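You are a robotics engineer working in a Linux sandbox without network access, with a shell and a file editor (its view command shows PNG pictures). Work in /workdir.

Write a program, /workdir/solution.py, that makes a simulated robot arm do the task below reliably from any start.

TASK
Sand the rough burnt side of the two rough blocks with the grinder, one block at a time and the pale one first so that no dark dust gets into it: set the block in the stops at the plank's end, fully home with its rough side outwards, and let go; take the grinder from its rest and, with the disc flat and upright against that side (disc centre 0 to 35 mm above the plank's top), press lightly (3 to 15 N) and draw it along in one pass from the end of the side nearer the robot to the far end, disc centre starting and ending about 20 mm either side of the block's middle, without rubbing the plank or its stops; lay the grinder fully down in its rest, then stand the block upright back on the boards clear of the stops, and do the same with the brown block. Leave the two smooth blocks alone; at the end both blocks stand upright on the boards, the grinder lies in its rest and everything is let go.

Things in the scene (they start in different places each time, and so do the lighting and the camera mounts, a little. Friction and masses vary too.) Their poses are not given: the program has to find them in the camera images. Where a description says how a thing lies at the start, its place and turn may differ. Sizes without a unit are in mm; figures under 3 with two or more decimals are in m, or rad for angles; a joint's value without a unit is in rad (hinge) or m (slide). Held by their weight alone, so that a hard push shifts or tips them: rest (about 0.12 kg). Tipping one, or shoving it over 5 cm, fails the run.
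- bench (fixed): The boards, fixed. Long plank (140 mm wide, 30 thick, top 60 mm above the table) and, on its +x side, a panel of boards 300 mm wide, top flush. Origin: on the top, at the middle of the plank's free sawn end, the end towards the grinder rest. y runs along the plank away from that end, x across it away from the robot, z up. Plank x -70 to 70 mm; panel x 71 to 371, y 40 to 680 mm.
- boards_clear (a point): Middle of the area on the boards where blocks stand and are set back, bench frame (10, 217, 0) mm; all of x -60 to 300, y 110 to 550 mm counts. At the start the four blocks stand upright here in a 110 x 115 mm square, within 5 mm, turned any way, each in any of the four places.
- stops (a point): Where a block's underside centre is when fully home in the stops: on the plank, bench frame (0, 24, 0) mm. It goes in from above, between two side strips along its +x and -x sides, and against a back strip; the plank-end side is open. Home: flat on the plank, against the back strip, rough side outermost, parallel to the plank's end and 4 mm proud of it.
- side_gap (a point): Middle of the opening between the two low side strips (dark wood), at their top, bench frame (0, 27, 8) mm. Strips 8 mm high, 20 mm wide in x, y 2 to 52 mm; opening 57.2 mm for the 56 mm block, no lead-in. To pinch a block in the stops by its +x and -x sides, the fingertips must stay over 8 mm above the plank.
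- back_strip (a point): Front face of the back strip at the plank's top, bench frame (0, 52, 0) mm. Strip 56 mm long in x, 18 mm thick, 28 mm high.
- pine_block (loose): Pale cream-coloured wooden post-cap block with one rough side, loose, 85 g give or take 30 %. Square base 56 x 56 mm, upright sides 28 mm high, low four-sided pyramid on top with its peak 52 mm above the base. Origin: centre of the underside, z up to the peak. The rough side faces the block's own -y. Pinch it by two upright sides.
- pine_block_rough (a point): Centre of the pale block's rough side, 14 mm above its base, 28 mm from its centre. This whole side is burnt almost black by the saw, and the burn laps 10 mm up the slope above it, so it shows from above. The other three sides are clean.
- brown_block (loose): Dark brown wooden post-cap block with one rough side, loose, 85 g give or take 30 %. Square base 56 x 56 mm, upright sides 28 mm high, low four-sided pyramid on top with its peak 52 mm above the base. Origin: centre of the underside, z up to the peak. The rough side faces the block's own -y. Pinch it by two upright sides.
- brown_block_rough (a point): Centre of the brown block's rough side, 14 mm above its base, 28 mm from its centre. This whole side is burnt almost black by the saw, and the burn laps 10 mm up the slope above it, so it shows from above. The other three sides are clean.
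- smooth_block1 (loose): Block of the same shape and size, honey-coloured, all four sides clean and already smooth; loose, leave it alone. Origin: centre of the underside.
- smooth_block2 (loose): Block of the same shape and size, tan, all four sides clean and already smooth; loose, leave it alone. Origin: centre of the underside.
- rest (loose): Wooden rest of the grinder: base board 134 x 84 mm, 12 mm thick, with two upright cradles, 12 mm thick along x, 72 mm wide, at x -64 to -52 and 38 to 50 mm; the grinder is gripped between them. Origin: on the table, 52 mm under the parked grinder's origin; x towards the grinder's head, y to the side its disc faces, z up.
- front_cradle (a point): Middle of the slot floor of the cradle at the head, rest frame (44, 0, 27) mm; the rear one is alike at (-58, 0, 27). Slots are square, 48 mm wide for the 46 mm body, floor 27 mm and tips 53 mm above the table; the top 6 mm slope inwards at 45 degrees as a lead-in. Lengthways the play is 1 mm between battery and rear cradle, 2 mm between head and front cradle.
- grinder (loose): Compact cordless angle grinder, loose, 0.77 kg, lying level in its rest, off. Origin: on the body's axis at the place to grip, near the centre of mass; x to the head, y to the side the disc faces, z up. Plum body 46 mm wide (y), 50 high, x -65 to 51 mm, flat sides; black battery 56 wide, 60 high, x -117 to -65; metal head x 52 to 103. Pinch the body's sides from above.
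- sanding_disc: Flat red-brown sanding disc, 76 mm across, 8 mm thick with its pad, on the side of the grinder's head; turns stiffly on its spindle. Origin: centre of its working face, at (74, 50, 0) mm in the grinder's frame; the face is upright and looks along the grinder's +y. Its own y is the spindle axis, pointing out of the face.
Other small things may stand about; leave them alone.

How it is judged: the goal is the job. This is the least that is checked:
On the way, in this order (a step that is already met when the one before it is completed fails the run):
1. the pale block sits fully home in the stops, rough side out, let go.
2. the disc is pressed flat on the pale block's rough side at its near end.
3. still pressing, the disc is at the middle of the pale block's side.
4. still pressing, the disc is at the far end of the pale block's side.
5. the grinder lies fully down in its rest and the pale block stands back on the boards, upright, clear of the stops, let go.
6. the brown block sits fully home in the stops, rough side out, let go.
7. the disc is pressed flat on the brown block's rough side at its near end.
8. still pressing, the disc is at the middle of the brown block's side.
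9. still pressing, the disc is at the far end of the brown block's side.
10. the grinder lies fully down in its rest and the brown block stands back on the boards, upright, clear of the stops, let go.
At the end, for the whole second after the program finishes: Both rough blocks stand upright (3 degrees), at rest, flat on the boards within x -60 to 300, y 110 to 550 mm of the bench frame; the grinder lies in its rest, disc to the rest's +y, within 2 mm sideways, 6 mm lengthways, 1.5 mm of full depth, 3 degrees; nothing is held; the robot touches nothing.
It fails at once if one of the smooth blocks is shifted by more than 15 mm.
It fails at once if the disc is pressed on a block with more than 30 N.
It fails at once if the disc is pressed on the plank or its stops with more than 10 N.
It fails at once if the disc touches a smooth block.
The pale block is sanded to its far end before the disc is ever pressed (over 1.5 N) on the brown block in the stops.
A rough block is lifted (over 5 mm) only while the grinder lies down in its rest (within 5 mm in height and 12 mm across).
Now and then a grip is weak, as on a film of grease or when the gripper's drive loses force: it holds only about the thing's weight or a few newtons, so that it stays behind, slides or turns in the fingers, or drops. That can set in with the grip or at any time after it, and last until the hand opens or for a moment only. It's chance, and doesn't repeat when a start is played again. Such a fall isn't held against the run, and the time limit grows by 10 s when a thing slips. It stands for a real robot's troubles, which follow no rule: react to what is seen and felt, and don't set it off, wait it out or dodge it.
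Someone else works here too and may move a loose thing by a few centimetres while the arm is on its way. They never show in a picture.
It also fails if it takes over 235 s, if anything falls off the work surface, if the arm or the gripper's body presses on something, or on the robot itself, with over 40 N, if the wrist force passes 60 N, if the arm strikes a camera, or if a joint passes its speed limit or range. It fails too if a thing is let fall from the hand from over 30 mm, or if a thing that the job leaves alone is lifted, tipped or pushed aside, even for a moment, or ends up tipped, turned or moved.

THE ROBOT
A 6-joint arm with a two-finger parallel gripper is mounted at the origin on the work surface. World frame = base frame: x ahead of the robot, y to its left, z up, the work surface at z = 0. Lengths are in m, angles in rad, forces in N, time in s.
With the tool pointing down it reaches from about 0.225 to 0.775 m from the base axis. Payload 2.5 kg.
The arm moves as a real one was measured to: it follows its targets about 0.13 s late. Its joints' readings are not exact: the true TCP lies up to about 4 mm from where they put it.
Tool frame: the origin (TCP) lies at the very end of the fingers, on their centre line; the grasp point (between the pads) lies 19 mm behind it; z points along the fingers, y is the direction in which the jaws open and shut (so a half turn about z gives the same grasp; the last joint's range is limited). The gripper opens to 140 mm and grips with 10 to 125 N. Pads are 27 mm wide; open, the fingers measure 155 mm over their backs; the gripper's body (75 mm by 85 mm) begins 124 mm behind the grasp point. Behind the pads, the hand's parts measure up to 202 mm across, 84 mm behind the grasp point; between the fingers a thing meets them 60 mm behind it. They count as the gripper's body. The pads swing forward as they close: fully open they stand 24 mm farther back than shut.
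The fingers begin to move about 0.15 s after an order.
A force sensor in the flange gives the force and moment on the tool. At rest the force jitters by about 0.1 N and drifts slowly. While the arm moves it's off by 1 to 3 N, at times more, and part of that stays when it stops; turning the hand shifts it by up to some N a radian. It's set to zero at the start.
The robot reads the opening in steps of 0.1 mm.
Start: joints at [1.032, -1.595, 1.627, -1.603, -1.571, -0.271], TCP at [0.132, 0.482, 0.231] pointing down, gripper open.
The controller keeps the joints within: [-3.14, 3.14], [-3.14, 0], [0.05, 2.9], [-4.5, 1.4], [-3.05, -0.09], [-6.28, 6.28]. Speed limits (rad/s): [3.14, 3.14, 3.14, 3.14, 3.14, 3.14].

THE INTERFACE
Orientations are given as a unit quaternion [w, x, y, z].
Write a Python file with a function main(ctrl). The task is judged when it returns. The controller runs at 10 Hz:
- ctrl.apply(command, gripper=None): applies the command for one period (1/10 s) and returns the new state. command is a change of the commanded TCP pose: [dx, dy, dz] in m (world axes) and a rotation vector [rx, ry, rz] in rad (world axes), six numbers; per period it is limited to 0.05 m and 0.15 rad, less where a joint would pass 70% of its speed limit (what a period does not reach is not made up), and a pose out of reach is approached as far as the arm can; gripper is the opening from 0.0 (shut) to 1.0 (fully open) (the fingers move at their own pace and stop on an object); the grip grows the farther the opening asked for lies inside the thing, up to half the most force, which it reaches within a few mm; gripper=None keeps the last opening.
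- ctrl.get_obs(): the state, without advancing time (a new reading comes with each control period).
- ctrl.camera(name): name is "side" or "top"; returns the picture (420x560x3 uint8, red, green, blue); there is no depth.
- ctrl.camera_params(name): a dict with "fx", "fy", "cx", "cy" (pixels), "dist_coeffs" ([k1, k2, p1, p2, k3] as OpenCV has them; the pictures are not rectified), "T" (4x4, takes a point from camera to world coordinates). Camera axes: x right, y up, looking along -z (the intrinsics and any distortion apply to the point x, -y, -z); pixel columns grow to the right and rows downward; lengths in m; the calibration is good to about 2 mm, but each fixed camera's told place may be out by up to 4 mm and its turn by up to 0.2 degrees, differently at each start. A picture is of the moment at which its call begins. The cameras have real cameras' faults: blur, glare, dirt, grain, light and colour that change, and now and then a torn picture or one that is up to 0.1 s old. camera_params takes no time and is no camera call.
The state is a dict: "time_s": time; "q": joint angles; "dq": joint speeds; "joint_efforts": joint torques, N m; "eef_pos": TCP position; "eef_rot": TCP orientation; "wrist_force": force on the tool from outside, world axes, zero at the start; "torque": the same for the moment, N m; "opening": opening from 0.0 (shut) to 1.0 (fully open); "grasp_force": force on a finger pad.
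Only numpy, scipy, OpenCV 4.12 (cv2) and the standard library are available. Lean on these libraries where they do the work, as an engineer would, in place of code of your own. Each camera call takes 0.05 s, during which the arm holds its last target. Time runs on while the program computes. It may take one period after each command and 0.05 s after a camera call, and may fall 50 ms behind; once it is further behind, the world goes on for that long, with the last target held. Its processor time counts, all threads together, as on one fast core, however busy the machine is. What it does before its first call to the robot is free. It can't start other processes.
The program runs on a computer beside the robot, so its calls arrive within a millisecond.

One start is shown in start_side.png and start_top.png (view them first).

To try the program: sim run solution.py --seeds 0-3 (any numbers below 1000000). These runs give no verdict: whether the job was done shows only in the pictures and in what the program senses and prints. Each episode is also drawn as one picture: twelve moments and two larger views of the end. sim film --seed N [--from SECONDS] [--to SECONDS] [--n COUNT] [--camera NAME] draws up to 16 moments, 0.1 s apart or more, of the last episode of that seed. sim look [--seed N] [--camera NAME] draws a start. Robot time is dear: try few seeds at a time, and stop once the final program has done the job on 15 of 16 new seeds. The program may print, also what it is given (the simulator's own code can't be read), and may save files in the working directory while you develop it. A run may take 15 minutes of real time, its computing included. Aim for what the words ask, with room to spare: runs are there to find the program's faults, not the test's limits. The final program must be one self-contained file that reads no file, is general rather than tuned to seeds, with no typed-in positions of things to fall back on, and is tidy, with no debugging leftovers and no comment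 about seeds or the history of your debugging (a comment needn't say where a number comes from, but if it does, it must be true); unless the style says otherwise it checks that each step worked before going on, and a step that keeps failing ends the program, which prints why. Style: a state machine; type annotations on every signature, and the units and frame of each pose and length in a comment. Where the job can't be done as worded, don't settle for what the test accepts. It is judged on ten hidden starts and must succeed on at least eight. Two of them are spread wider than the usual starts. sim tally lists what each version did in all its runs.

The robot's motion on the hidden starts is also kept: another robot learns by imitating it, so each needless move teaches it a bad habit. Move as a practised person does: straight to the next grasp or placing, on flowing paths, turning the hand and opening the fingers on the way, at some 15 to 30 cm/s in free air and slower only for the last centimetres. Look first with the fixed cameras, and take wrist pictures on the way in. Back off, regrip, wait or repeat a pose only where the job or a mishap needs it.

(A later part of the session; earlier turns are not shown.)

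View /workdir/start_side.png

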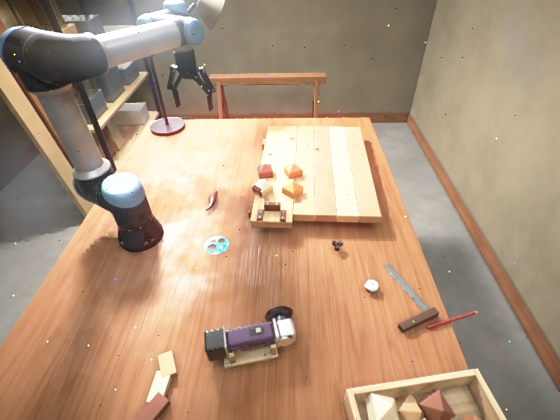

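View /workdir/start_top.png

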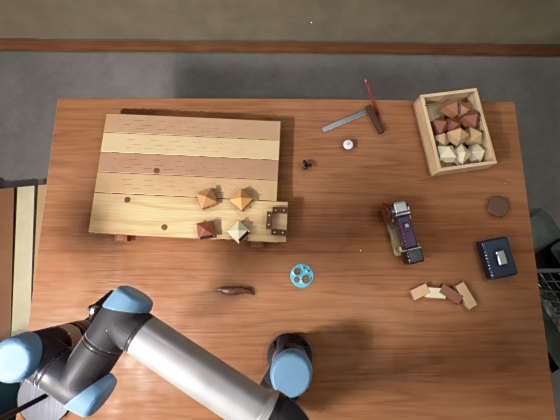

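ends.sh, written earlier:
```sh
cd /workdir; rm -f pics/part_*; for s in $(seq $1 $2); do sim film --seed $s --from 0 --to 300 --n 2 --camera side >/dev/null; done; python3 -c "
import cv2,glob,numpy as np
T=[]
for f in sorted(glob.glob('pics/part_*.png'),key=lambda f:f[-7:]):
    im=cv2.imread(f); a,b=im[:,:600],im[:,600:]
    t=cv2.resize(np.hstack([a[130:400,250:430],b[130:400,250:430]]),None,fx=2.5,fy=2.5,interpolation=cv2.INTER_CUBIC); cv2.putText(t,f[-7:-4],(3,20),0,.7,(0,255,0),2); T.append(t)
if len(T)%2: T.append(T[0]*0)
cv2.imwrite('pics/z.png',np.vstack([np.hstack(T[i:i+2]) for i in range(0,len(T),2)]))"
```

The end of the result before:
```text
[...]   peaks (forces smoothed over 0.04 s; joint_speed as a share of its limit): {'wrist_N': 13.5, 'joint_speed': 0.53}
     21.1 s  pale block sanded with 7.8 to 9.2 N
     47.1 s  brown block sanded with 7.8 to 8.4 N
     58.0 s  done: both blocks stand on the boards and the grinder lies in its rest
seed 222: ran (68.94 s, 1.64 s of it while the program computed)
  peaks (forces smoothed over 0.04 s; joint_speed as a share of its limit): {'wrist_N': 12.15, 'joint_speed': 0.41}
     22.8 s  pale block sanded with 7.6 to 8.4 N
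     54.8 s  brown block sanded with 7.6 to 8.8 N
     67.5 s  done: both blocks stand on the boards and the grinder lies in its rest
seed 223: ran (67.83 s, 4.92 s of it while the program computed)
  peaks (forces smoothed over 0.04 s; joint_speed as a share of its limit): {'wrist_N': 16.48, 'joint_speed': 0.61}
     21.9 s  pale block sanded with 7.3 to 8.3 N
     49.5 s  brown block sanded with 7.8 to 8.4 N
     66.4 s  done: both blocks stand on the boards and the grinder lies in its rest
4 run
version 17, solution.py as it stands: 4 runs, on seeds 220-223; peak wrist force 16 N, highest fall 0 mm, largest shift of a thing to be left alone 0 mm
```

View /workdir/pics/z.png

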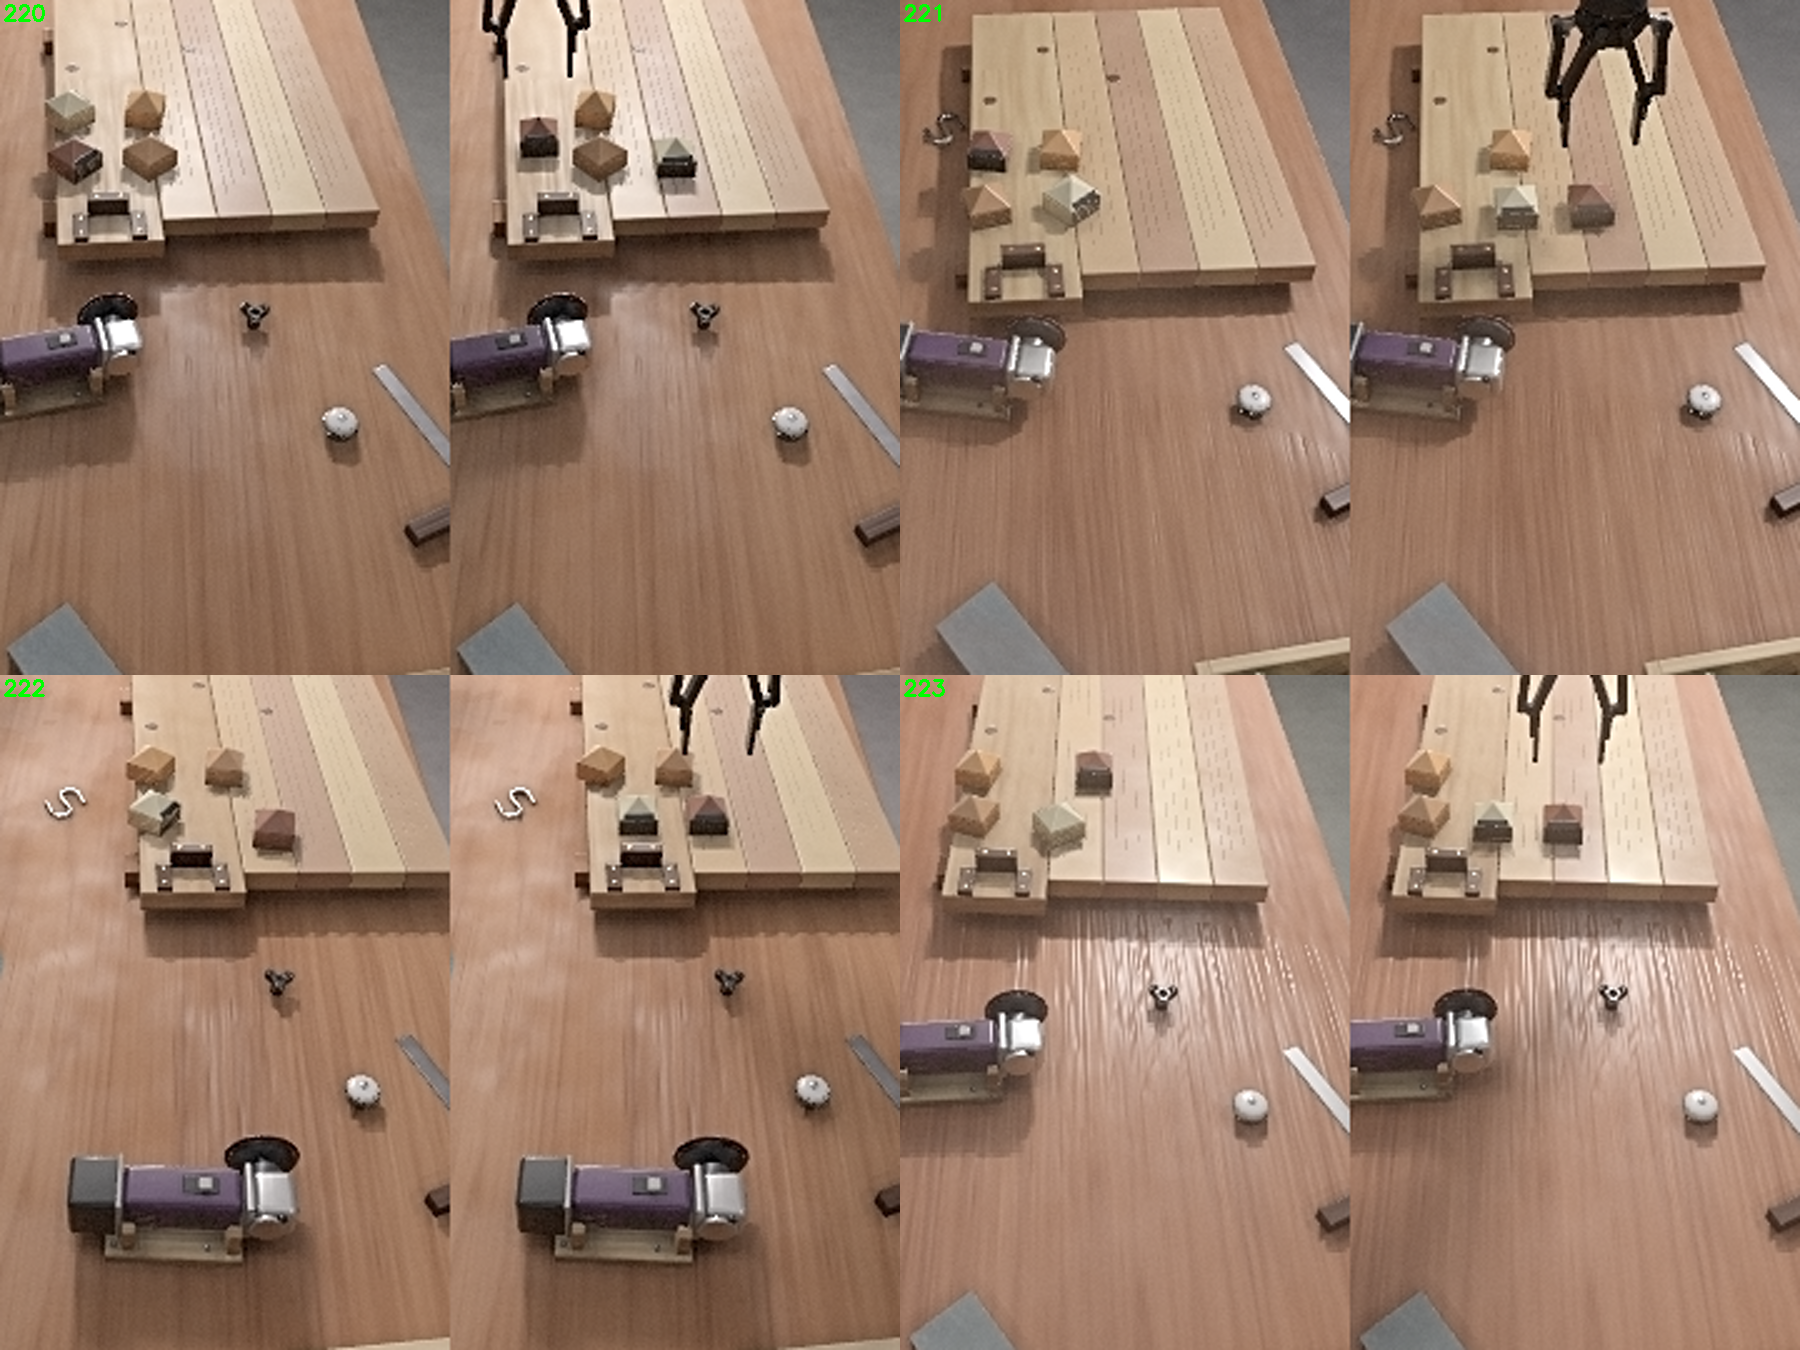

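```bash
cd /workdir && sim film --seed 223 --from 50 --to 65 --n 16 --camera side; cp pics/part_*_223.png /tmp/ 2>/dev/null; cp $(ls -t pics/part_*_223.png | head -1) pics/z2.png; sim run solution.py --seeds 224-229 | grep -v -E "printed|drawn"; sim tally | tail -1; sh dev/ends.sh 224 229
```

View /workdir/pics/z2.png

View /workdir/pics/z.png

```text
picture: /workdir/pics/part_4_223.png
seed 224: ran (67.21 s, 1.61 s of it while the program computed)
  peaks (forces smoothed over 0.04 s; joint_speed as a share of its limit): {'wrist_N': 13.14, 'joint_speed': 0.55}
     21.8 s  pale block sanded with 6.0 to 7.9 N
     51.1 s  brown block sanded with 5.9 to 7.6 N
     65.2 s  done: both blocks stand on the boards and the grinder lies in its rest
seed 225: ran (62.14 s, 0.74 s of it while the program computed)
  peaks (forces smoothed over 0.04 s; joint_speed as a share of its limit): {'wrist_N': 13.61, 'joint_speed': 0.4}
     19.6 s  pale block sanded with 7.8 to 10.2 N
     49.5 s  brown block sanded with 7.8 to 8.5 N
     60.7 s  done: both blocks stand on the boards and the grinder lies in its rest
seed 226: ran (64.74 s, 1.24 s of it while the program computed)
  peaks (forces smoothed over 0.04 s; joint_speed as a share of its limit): {'wrist_N': 12.32, 'joint_speed': 0.5}
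     20.9 s  pale block sanded with 7.7 to 8.5 N
     51.6 s  brown block sanded with 7.8 to 9.0 N
     63.3 s  done: both blocks stand on the boards and the grinder lies in its rest
seed 227: ran (63.66 s, 1.56 s of it while the program computed)
  peaks (forces smoothed over 0.04 s; joint_speed as a share of its limit): {'wrist_N': 19.08, 'joint_speed': 0.56}
     22.3 s  pale block sanded with 8.0 to 9.6 N
     50.8 s  brown block sanded with 8.0 to 9.4 N
     62.3 s  done: both blocks stand on the boards and the grinder lies in its rest
seed 228: ran (69.46 s, 0.86 s of it while the program computed)
  peaks (forces smoothed over 0.04 s; joint_speed as a share of its limit): {'wrist_N': 13.14, 'joint_speed': 0.54}
     25.6 s  pale block sanded with 7.8 to 8.9 N
     55.9 s  brown block sanded with 7.8 to 9.9 N
     68.1 s  done: both blocks stand on the boards and the grinder lies in its rest
seed 229: ran (78.18 s, 2.02 s of it while the program computed)
  peaks (forces smoothed over 0.04 s; joint_speed as a share of its limit): {'wrist_N': 20.69, 'joint_speed': 0.57}
      5.8 s  PICK_BLOCK: it slid between the pads as it was lifted
      8.0 s  SEAT_BLOCK: it slipped between the pads
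     34.3 s  pale block sanded with 7.8 to 9.4 N
     64.5 s  brown block sanded with 7.8 to 9.3 N
     76.8 s  done: both blocks stand on the boards and the grinder lies in its rest
6 run
version 17, solution.py as it stands: 10 runs, on seeds 220-229; peak wrist force 21 N, highest fall 0 mm, largest shift of a thing to be left alone 0 mm
```

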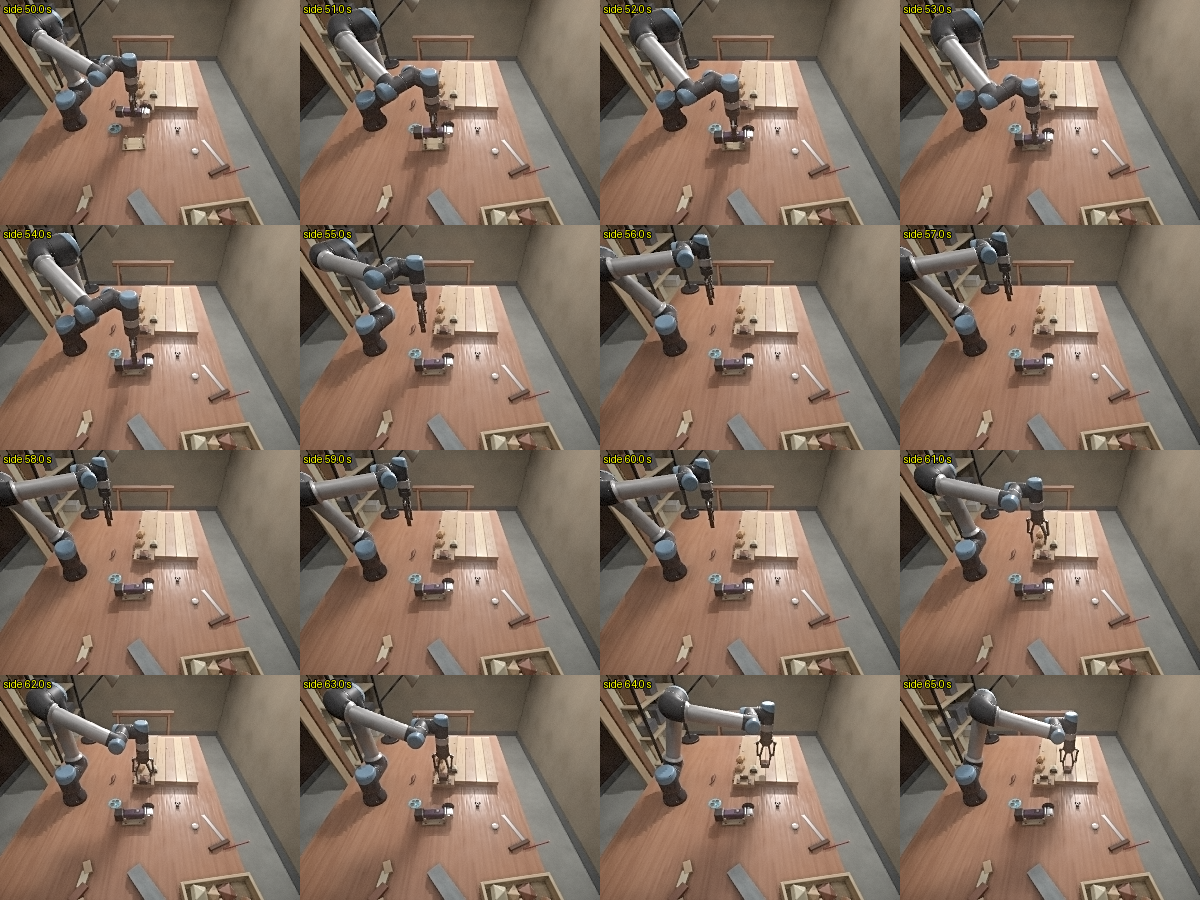

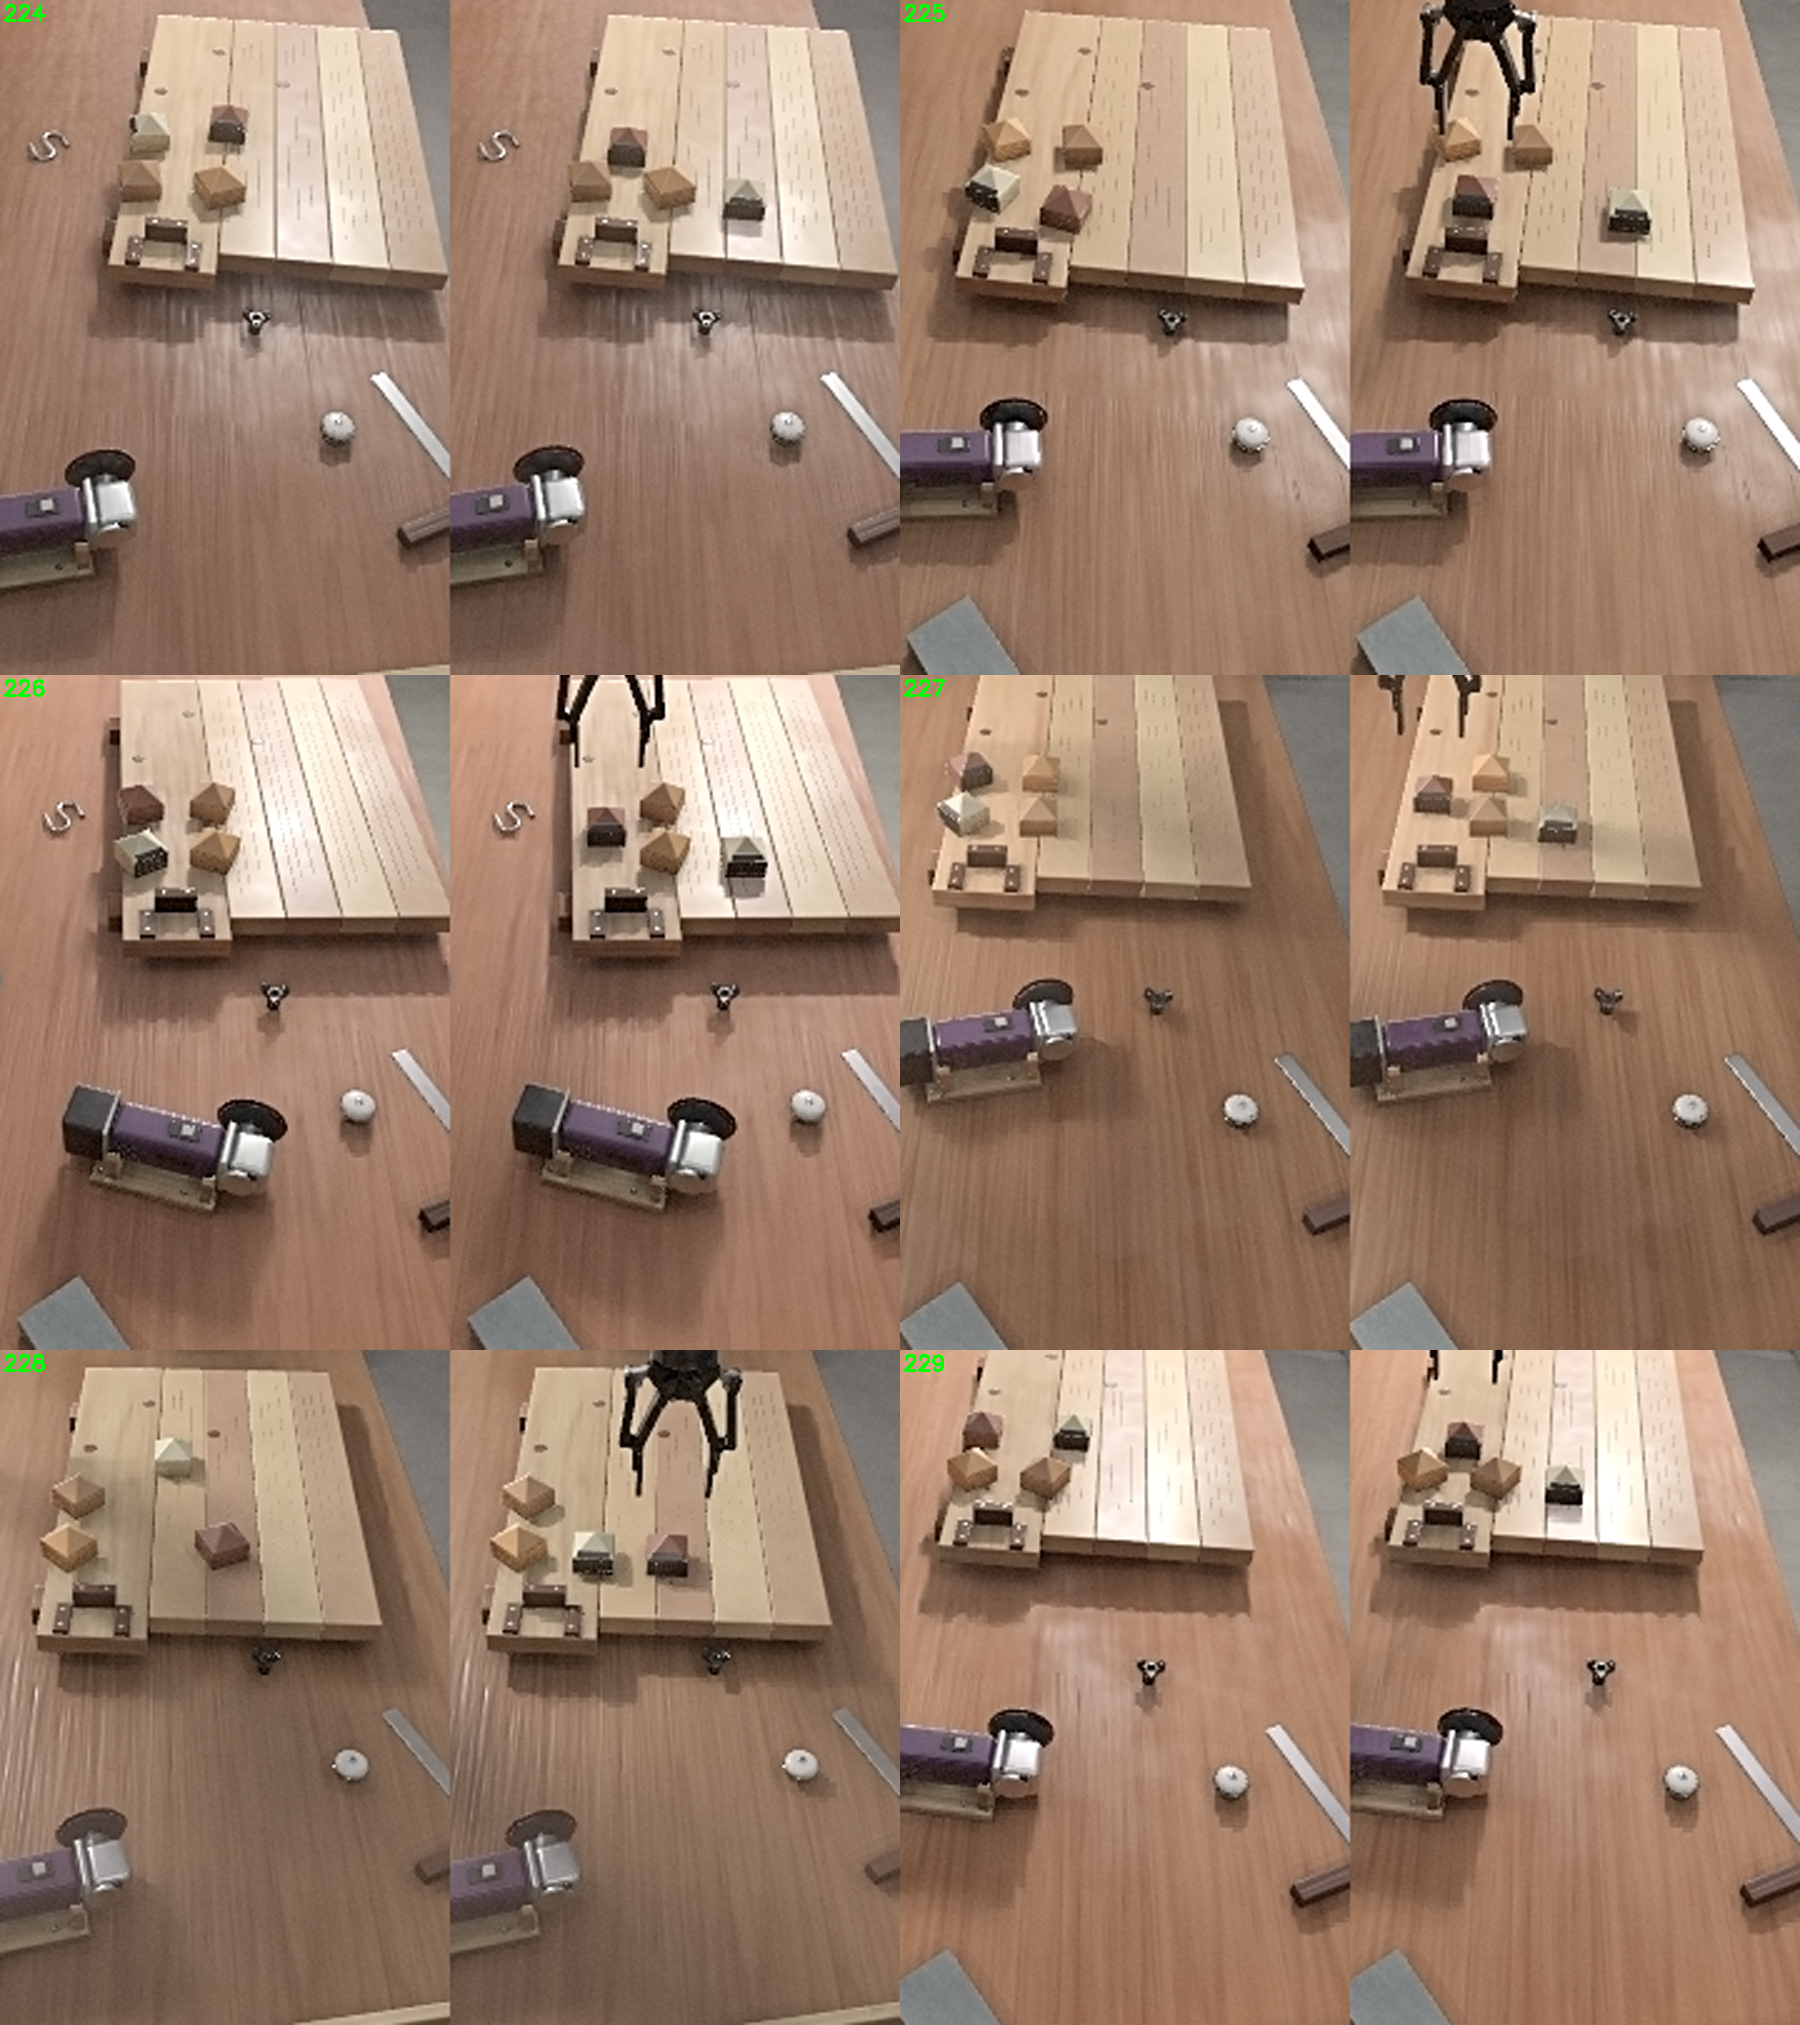

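```bash
cd /workdir && sim tally | tail -1; sim run solution.py --seeds 230-235 | grep -v -E "printed|drawn"; sim tally | tail -1; sh dev/ends.sh 230 235
```

View /workdir/pics/z.png

```text
version 17, solution.py as it stands: 10 runs, on seeds 220-229; peak wrist force 21 N, highest fall 0 mm, largest shift of a thing to be left alone 0 mm
seed 230: ran (60.07 s, 0.87 s of it while the program computed)
  peaks (forces smoothed over 0.04 s; joint_speed as a share of its limit): {'wrist_N': 12.76, 'joint_speed': 0.31}
     20.0 s  pale block sanded with 7.6 to 9.5 N
     47.5 s  brown block sanded with 7.6 to 9.7 N
     58.7 s  done: both blocks stand on the boards and the grinder lies in its rest
seed 231: ran (62.35 s, 1.25 s of it while the program computed)
  peaks (forces smoothed over 0.04 s; joint_speed as a share of its limit): {'wrist_N': 13.46, 'joint_speed': 0.51}
     20.8 s  pale block sanded with 7.9 to 9.4 N
     49.8 s  brown block sanded with 7.4 to 8.3 N
     61.0 s  done: both blocks stand on the boards and the grinder lies in its rest
seed 232: ran (60.06 s, 1.06 s of it while the program computed)
  peaks (forces smoothed over 0.04 s; joint_speed as a share of its limit): {'wrist_N': 12.18, 'joint_speed': 0.51}
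     20.2 s  pale block sanded with 7.5 to 9.2 N
     47.1 s  brown block sanded with 7.5 to 9.3 N
     58.7 s  done: both blocks stand on the boards and the grinder lies in its rest
seed 233: ran (66.45 s, 1.05 s of it while the program computed)
  peaks (forces smoothed over 0.04 s; joint_speed as a share of its limit): {'wrist_N': 13.19, 'joint_speed': 0.52}
     22.4 s  pale block sanded with 6.7 to 8.0 N
     53.3 s  brown block sanded with 7.8 to 8.3 N
     65.0 s  done: both blocks stand on the boards and the grinder lies in its rest
seed 234: ran (68.95 s, 0.95 s of it while the program computed)
  peaks (forces smoothed over 0.04 s; joint_speed as a share of its limit): {'wrist_N': 15.26, 'joint_speed': 0.52}
     24.7 s  pale block sanded with 7.8 to 8.4 N
     39.1 s  PICK_BLOCK: it slid between the pads as it was lifted
     55.4 s  brown block sanded with 7.9 to 9.0 N
     67.5 s  done: both blocks stand on the boards and the grinder lies in its rest
seed 235: ran (62.28 s, 0.78 s of it while the program computed)
  peaks (forces smoothed over 0.04 s; joint_speed as a share of its limit): {'wrist_N': 12.69, 'joint_speed': 0.55}
     20.2 s  pale block sanded with 8.0 to 9.4 N
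     49.3 s  brown block sanded with 7.5 to 8.3 N
     60.9 s  done: both blocks stand on the boards and the grinder lies in its rest
6 run
version 17, solution.py as it stands: 16 runs, on seeds 220-235; peak wrist force 21 N, highest fall 0 mm, largest shift of a thing to be left alone 0 mm
```

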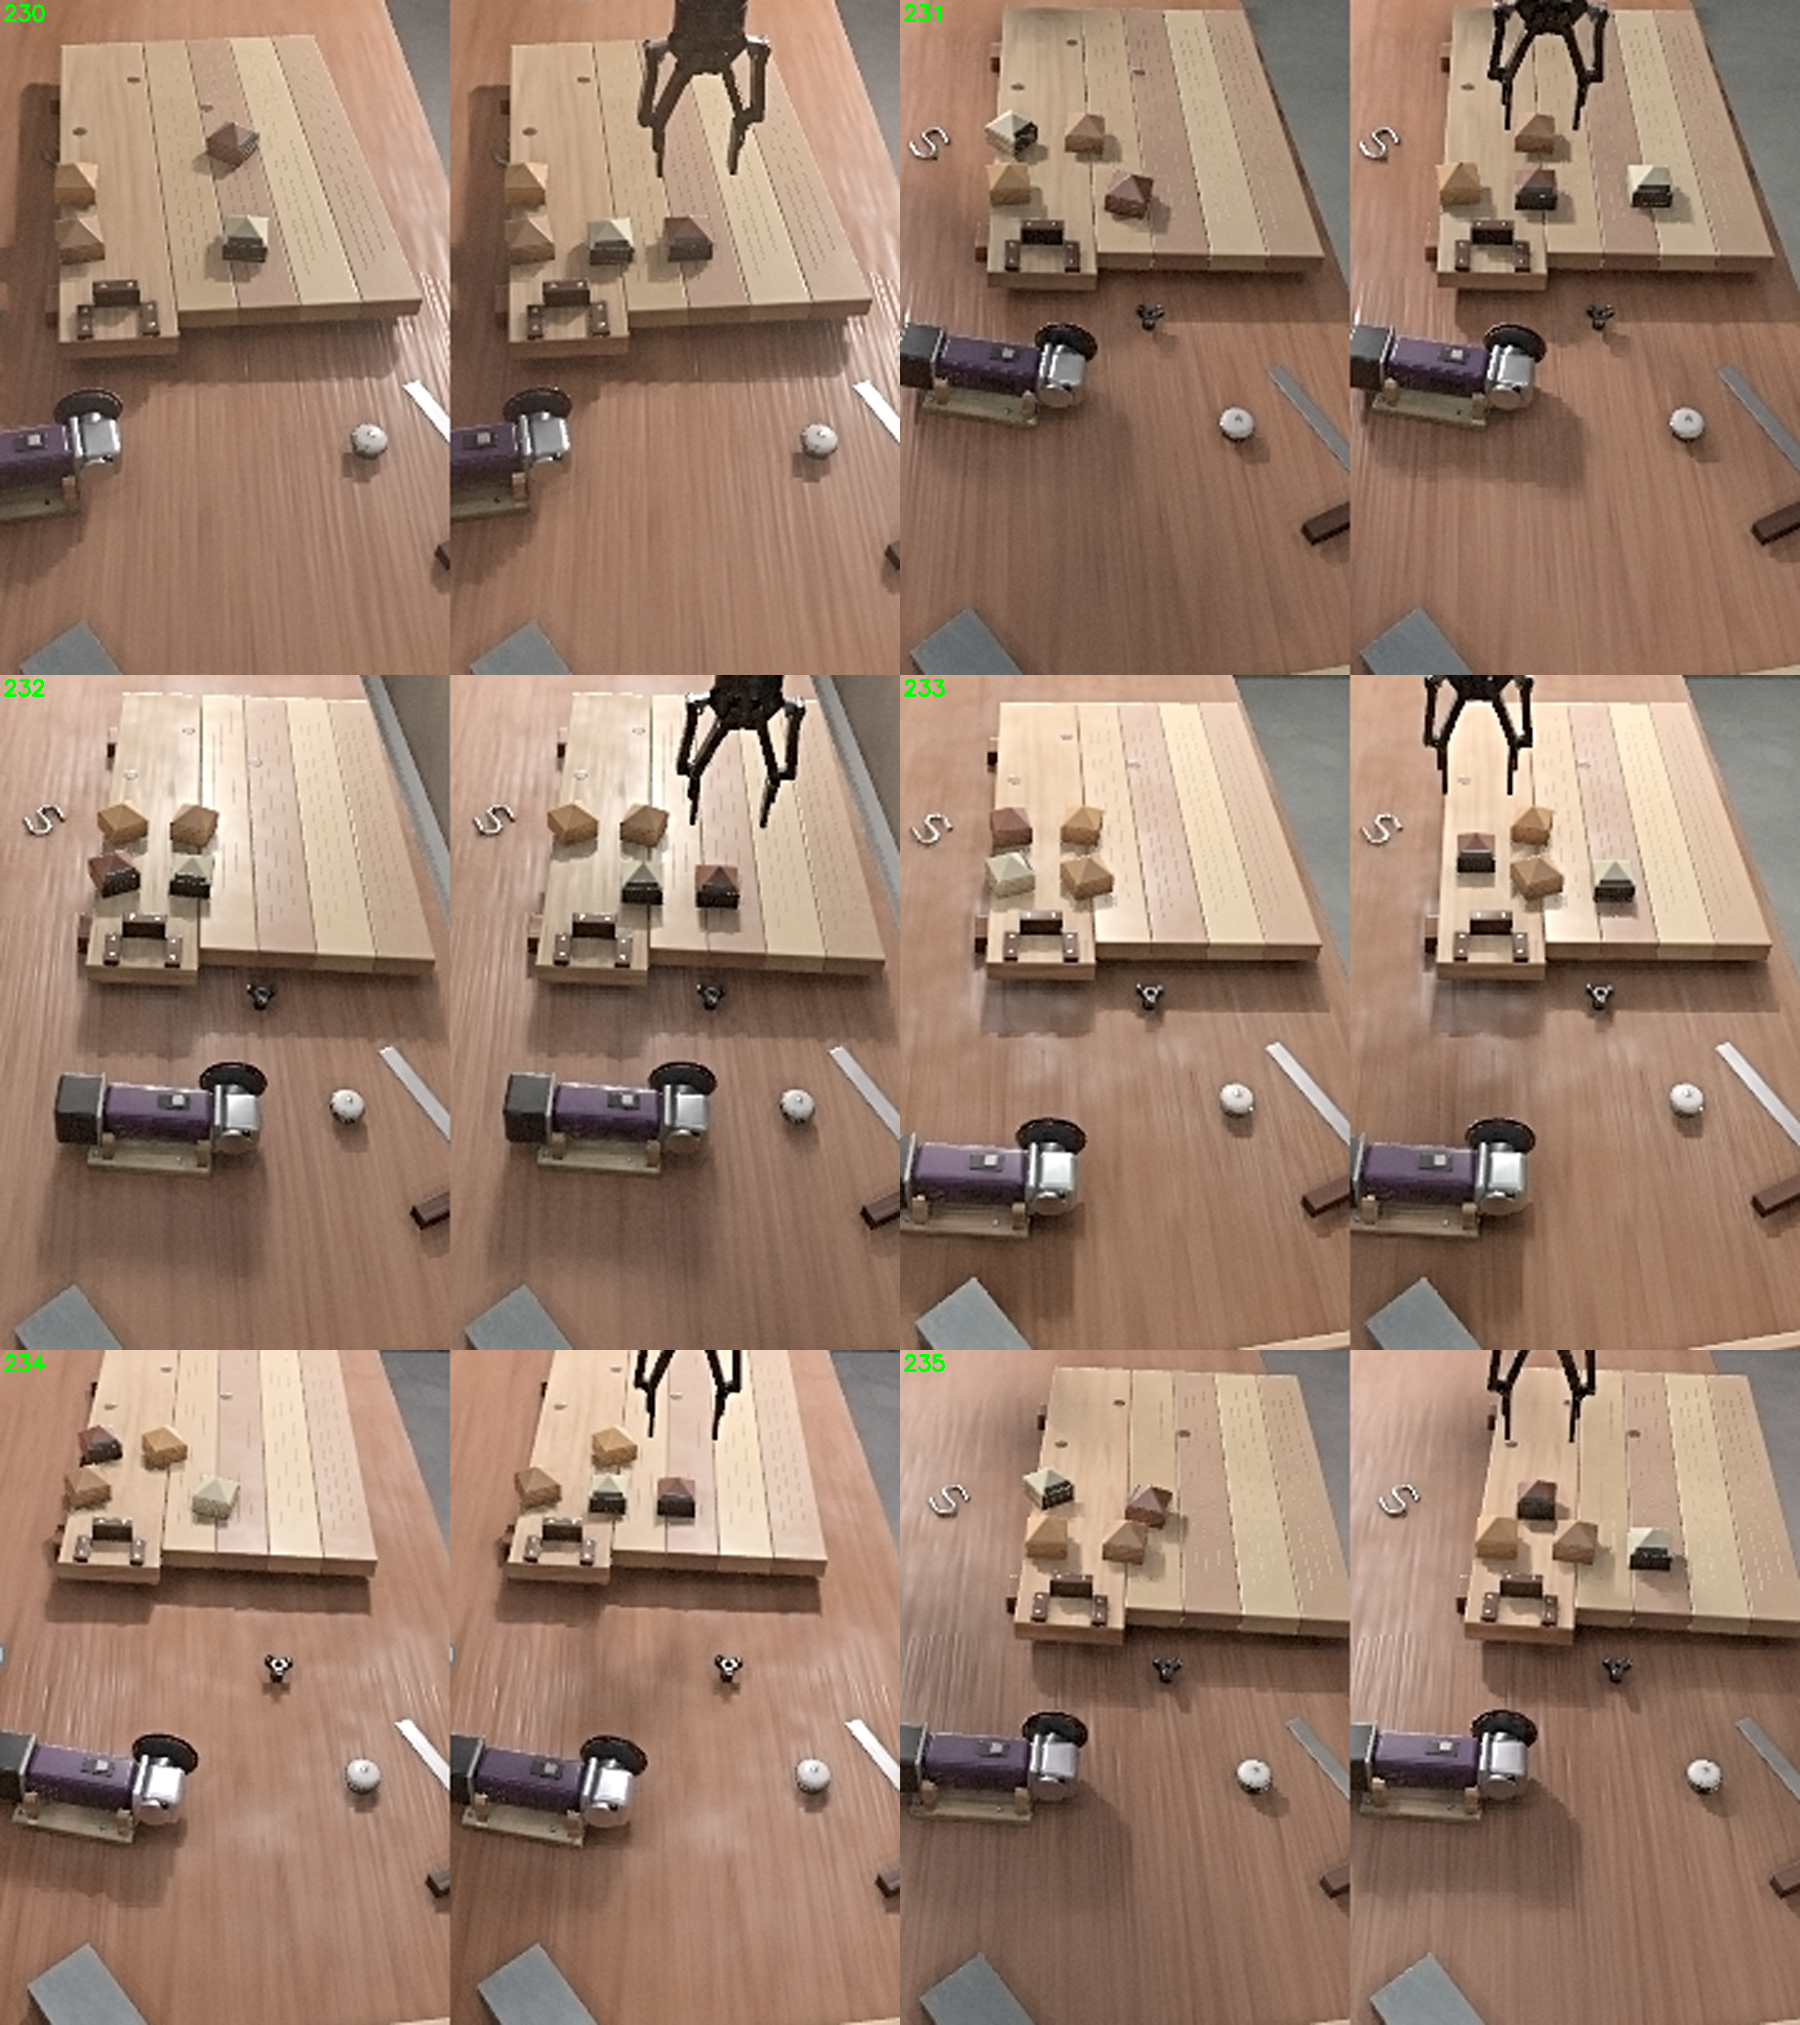

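```bash
cd /workdir && grep -n -i -E "dbg|seed|pickle|open\(|debug|TODO" solution.py; awk 'length>120' solution.py | wc -l; grep -E "^(import|from)" solution.py; wc -l solution.py; python3 - <<'E'
import ast
for n in ast.walk(ast.parse(open('/workdir/solution.py').read())):
    if isinstance(n,ast.FunctionDef):
        if n.returns is None or any(a.annotation is None and a.arg!='self' for a in n.args.args): print('annot',n.name)
        st={x.id for x in ast.walk(n) if isinstance(x,ast.Name) and isinstance(x.ctx,ast.Store)}
        ld={x.id for x in ast.walk(n) if isinstance(x,ast.Name) and isinstance(x.ctx,ast.Load)}
        if st-ld-{'_'}: print('unused',n.name,st-ld)
E
sim tally | tail -8
```

```text
0
from __future__ import annotations
import itertools
from collections import deque
from dataclasses import dataclass
from enum import Enum, auto
from typing import Any, Callable, Sequence
import cv2
import numpy as np
from scipy.spatial import ConvexHull
from scipy.spatial.transform import Rotation
1322 solution.py
version 10, dev/run.py: 8 runs, on seeds 100-107; peak wrist force 26 N, highest fall 0 mm, largest shift of a thing to be left alone 0 mm
version 11, dev/run.py: 4 runs, on seeds 100,103,105,108; peak wrist force 16 N, highest fall 0 mm, largest shift of a thing to be left alone 206 mm
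version 12, solution.py: 10 runs, on seeds 200-209; peak wrist force 17 N, highest fall 0 mm, largest shift of a thing to be left alone 39 mm
version 13, dev/cap.py: 100 runs, on seeds 400-499; peak wrist force 0 N, highest fall 0 mm, largest shift of a thing to be left alone 0 mm
version 14, solution.py: 4 runs, on seeds 210-213; peak wrist force 19 N, highest fall 0 mm, largest shift of a thing to be left alone 0 mm
version 15, dev/run.py: 2 runs, on seeds 210,212; peak wrist force 18 N, highest fall 0 mm, largest shift of a thing to be left alone 0 mm
version 16, dev/run.py: 2 runs, on seeds 210,212; peak wrist force 16 N, highest fall 0 mm, largest shift of a thing to be left alone 0 mm
version 17, solution.py as it stands: 16 runs, on seeds 220-235; peak wrist force 21 N, highest fall 0 mm, largest shift of a thing to be left alone 0 mm
```

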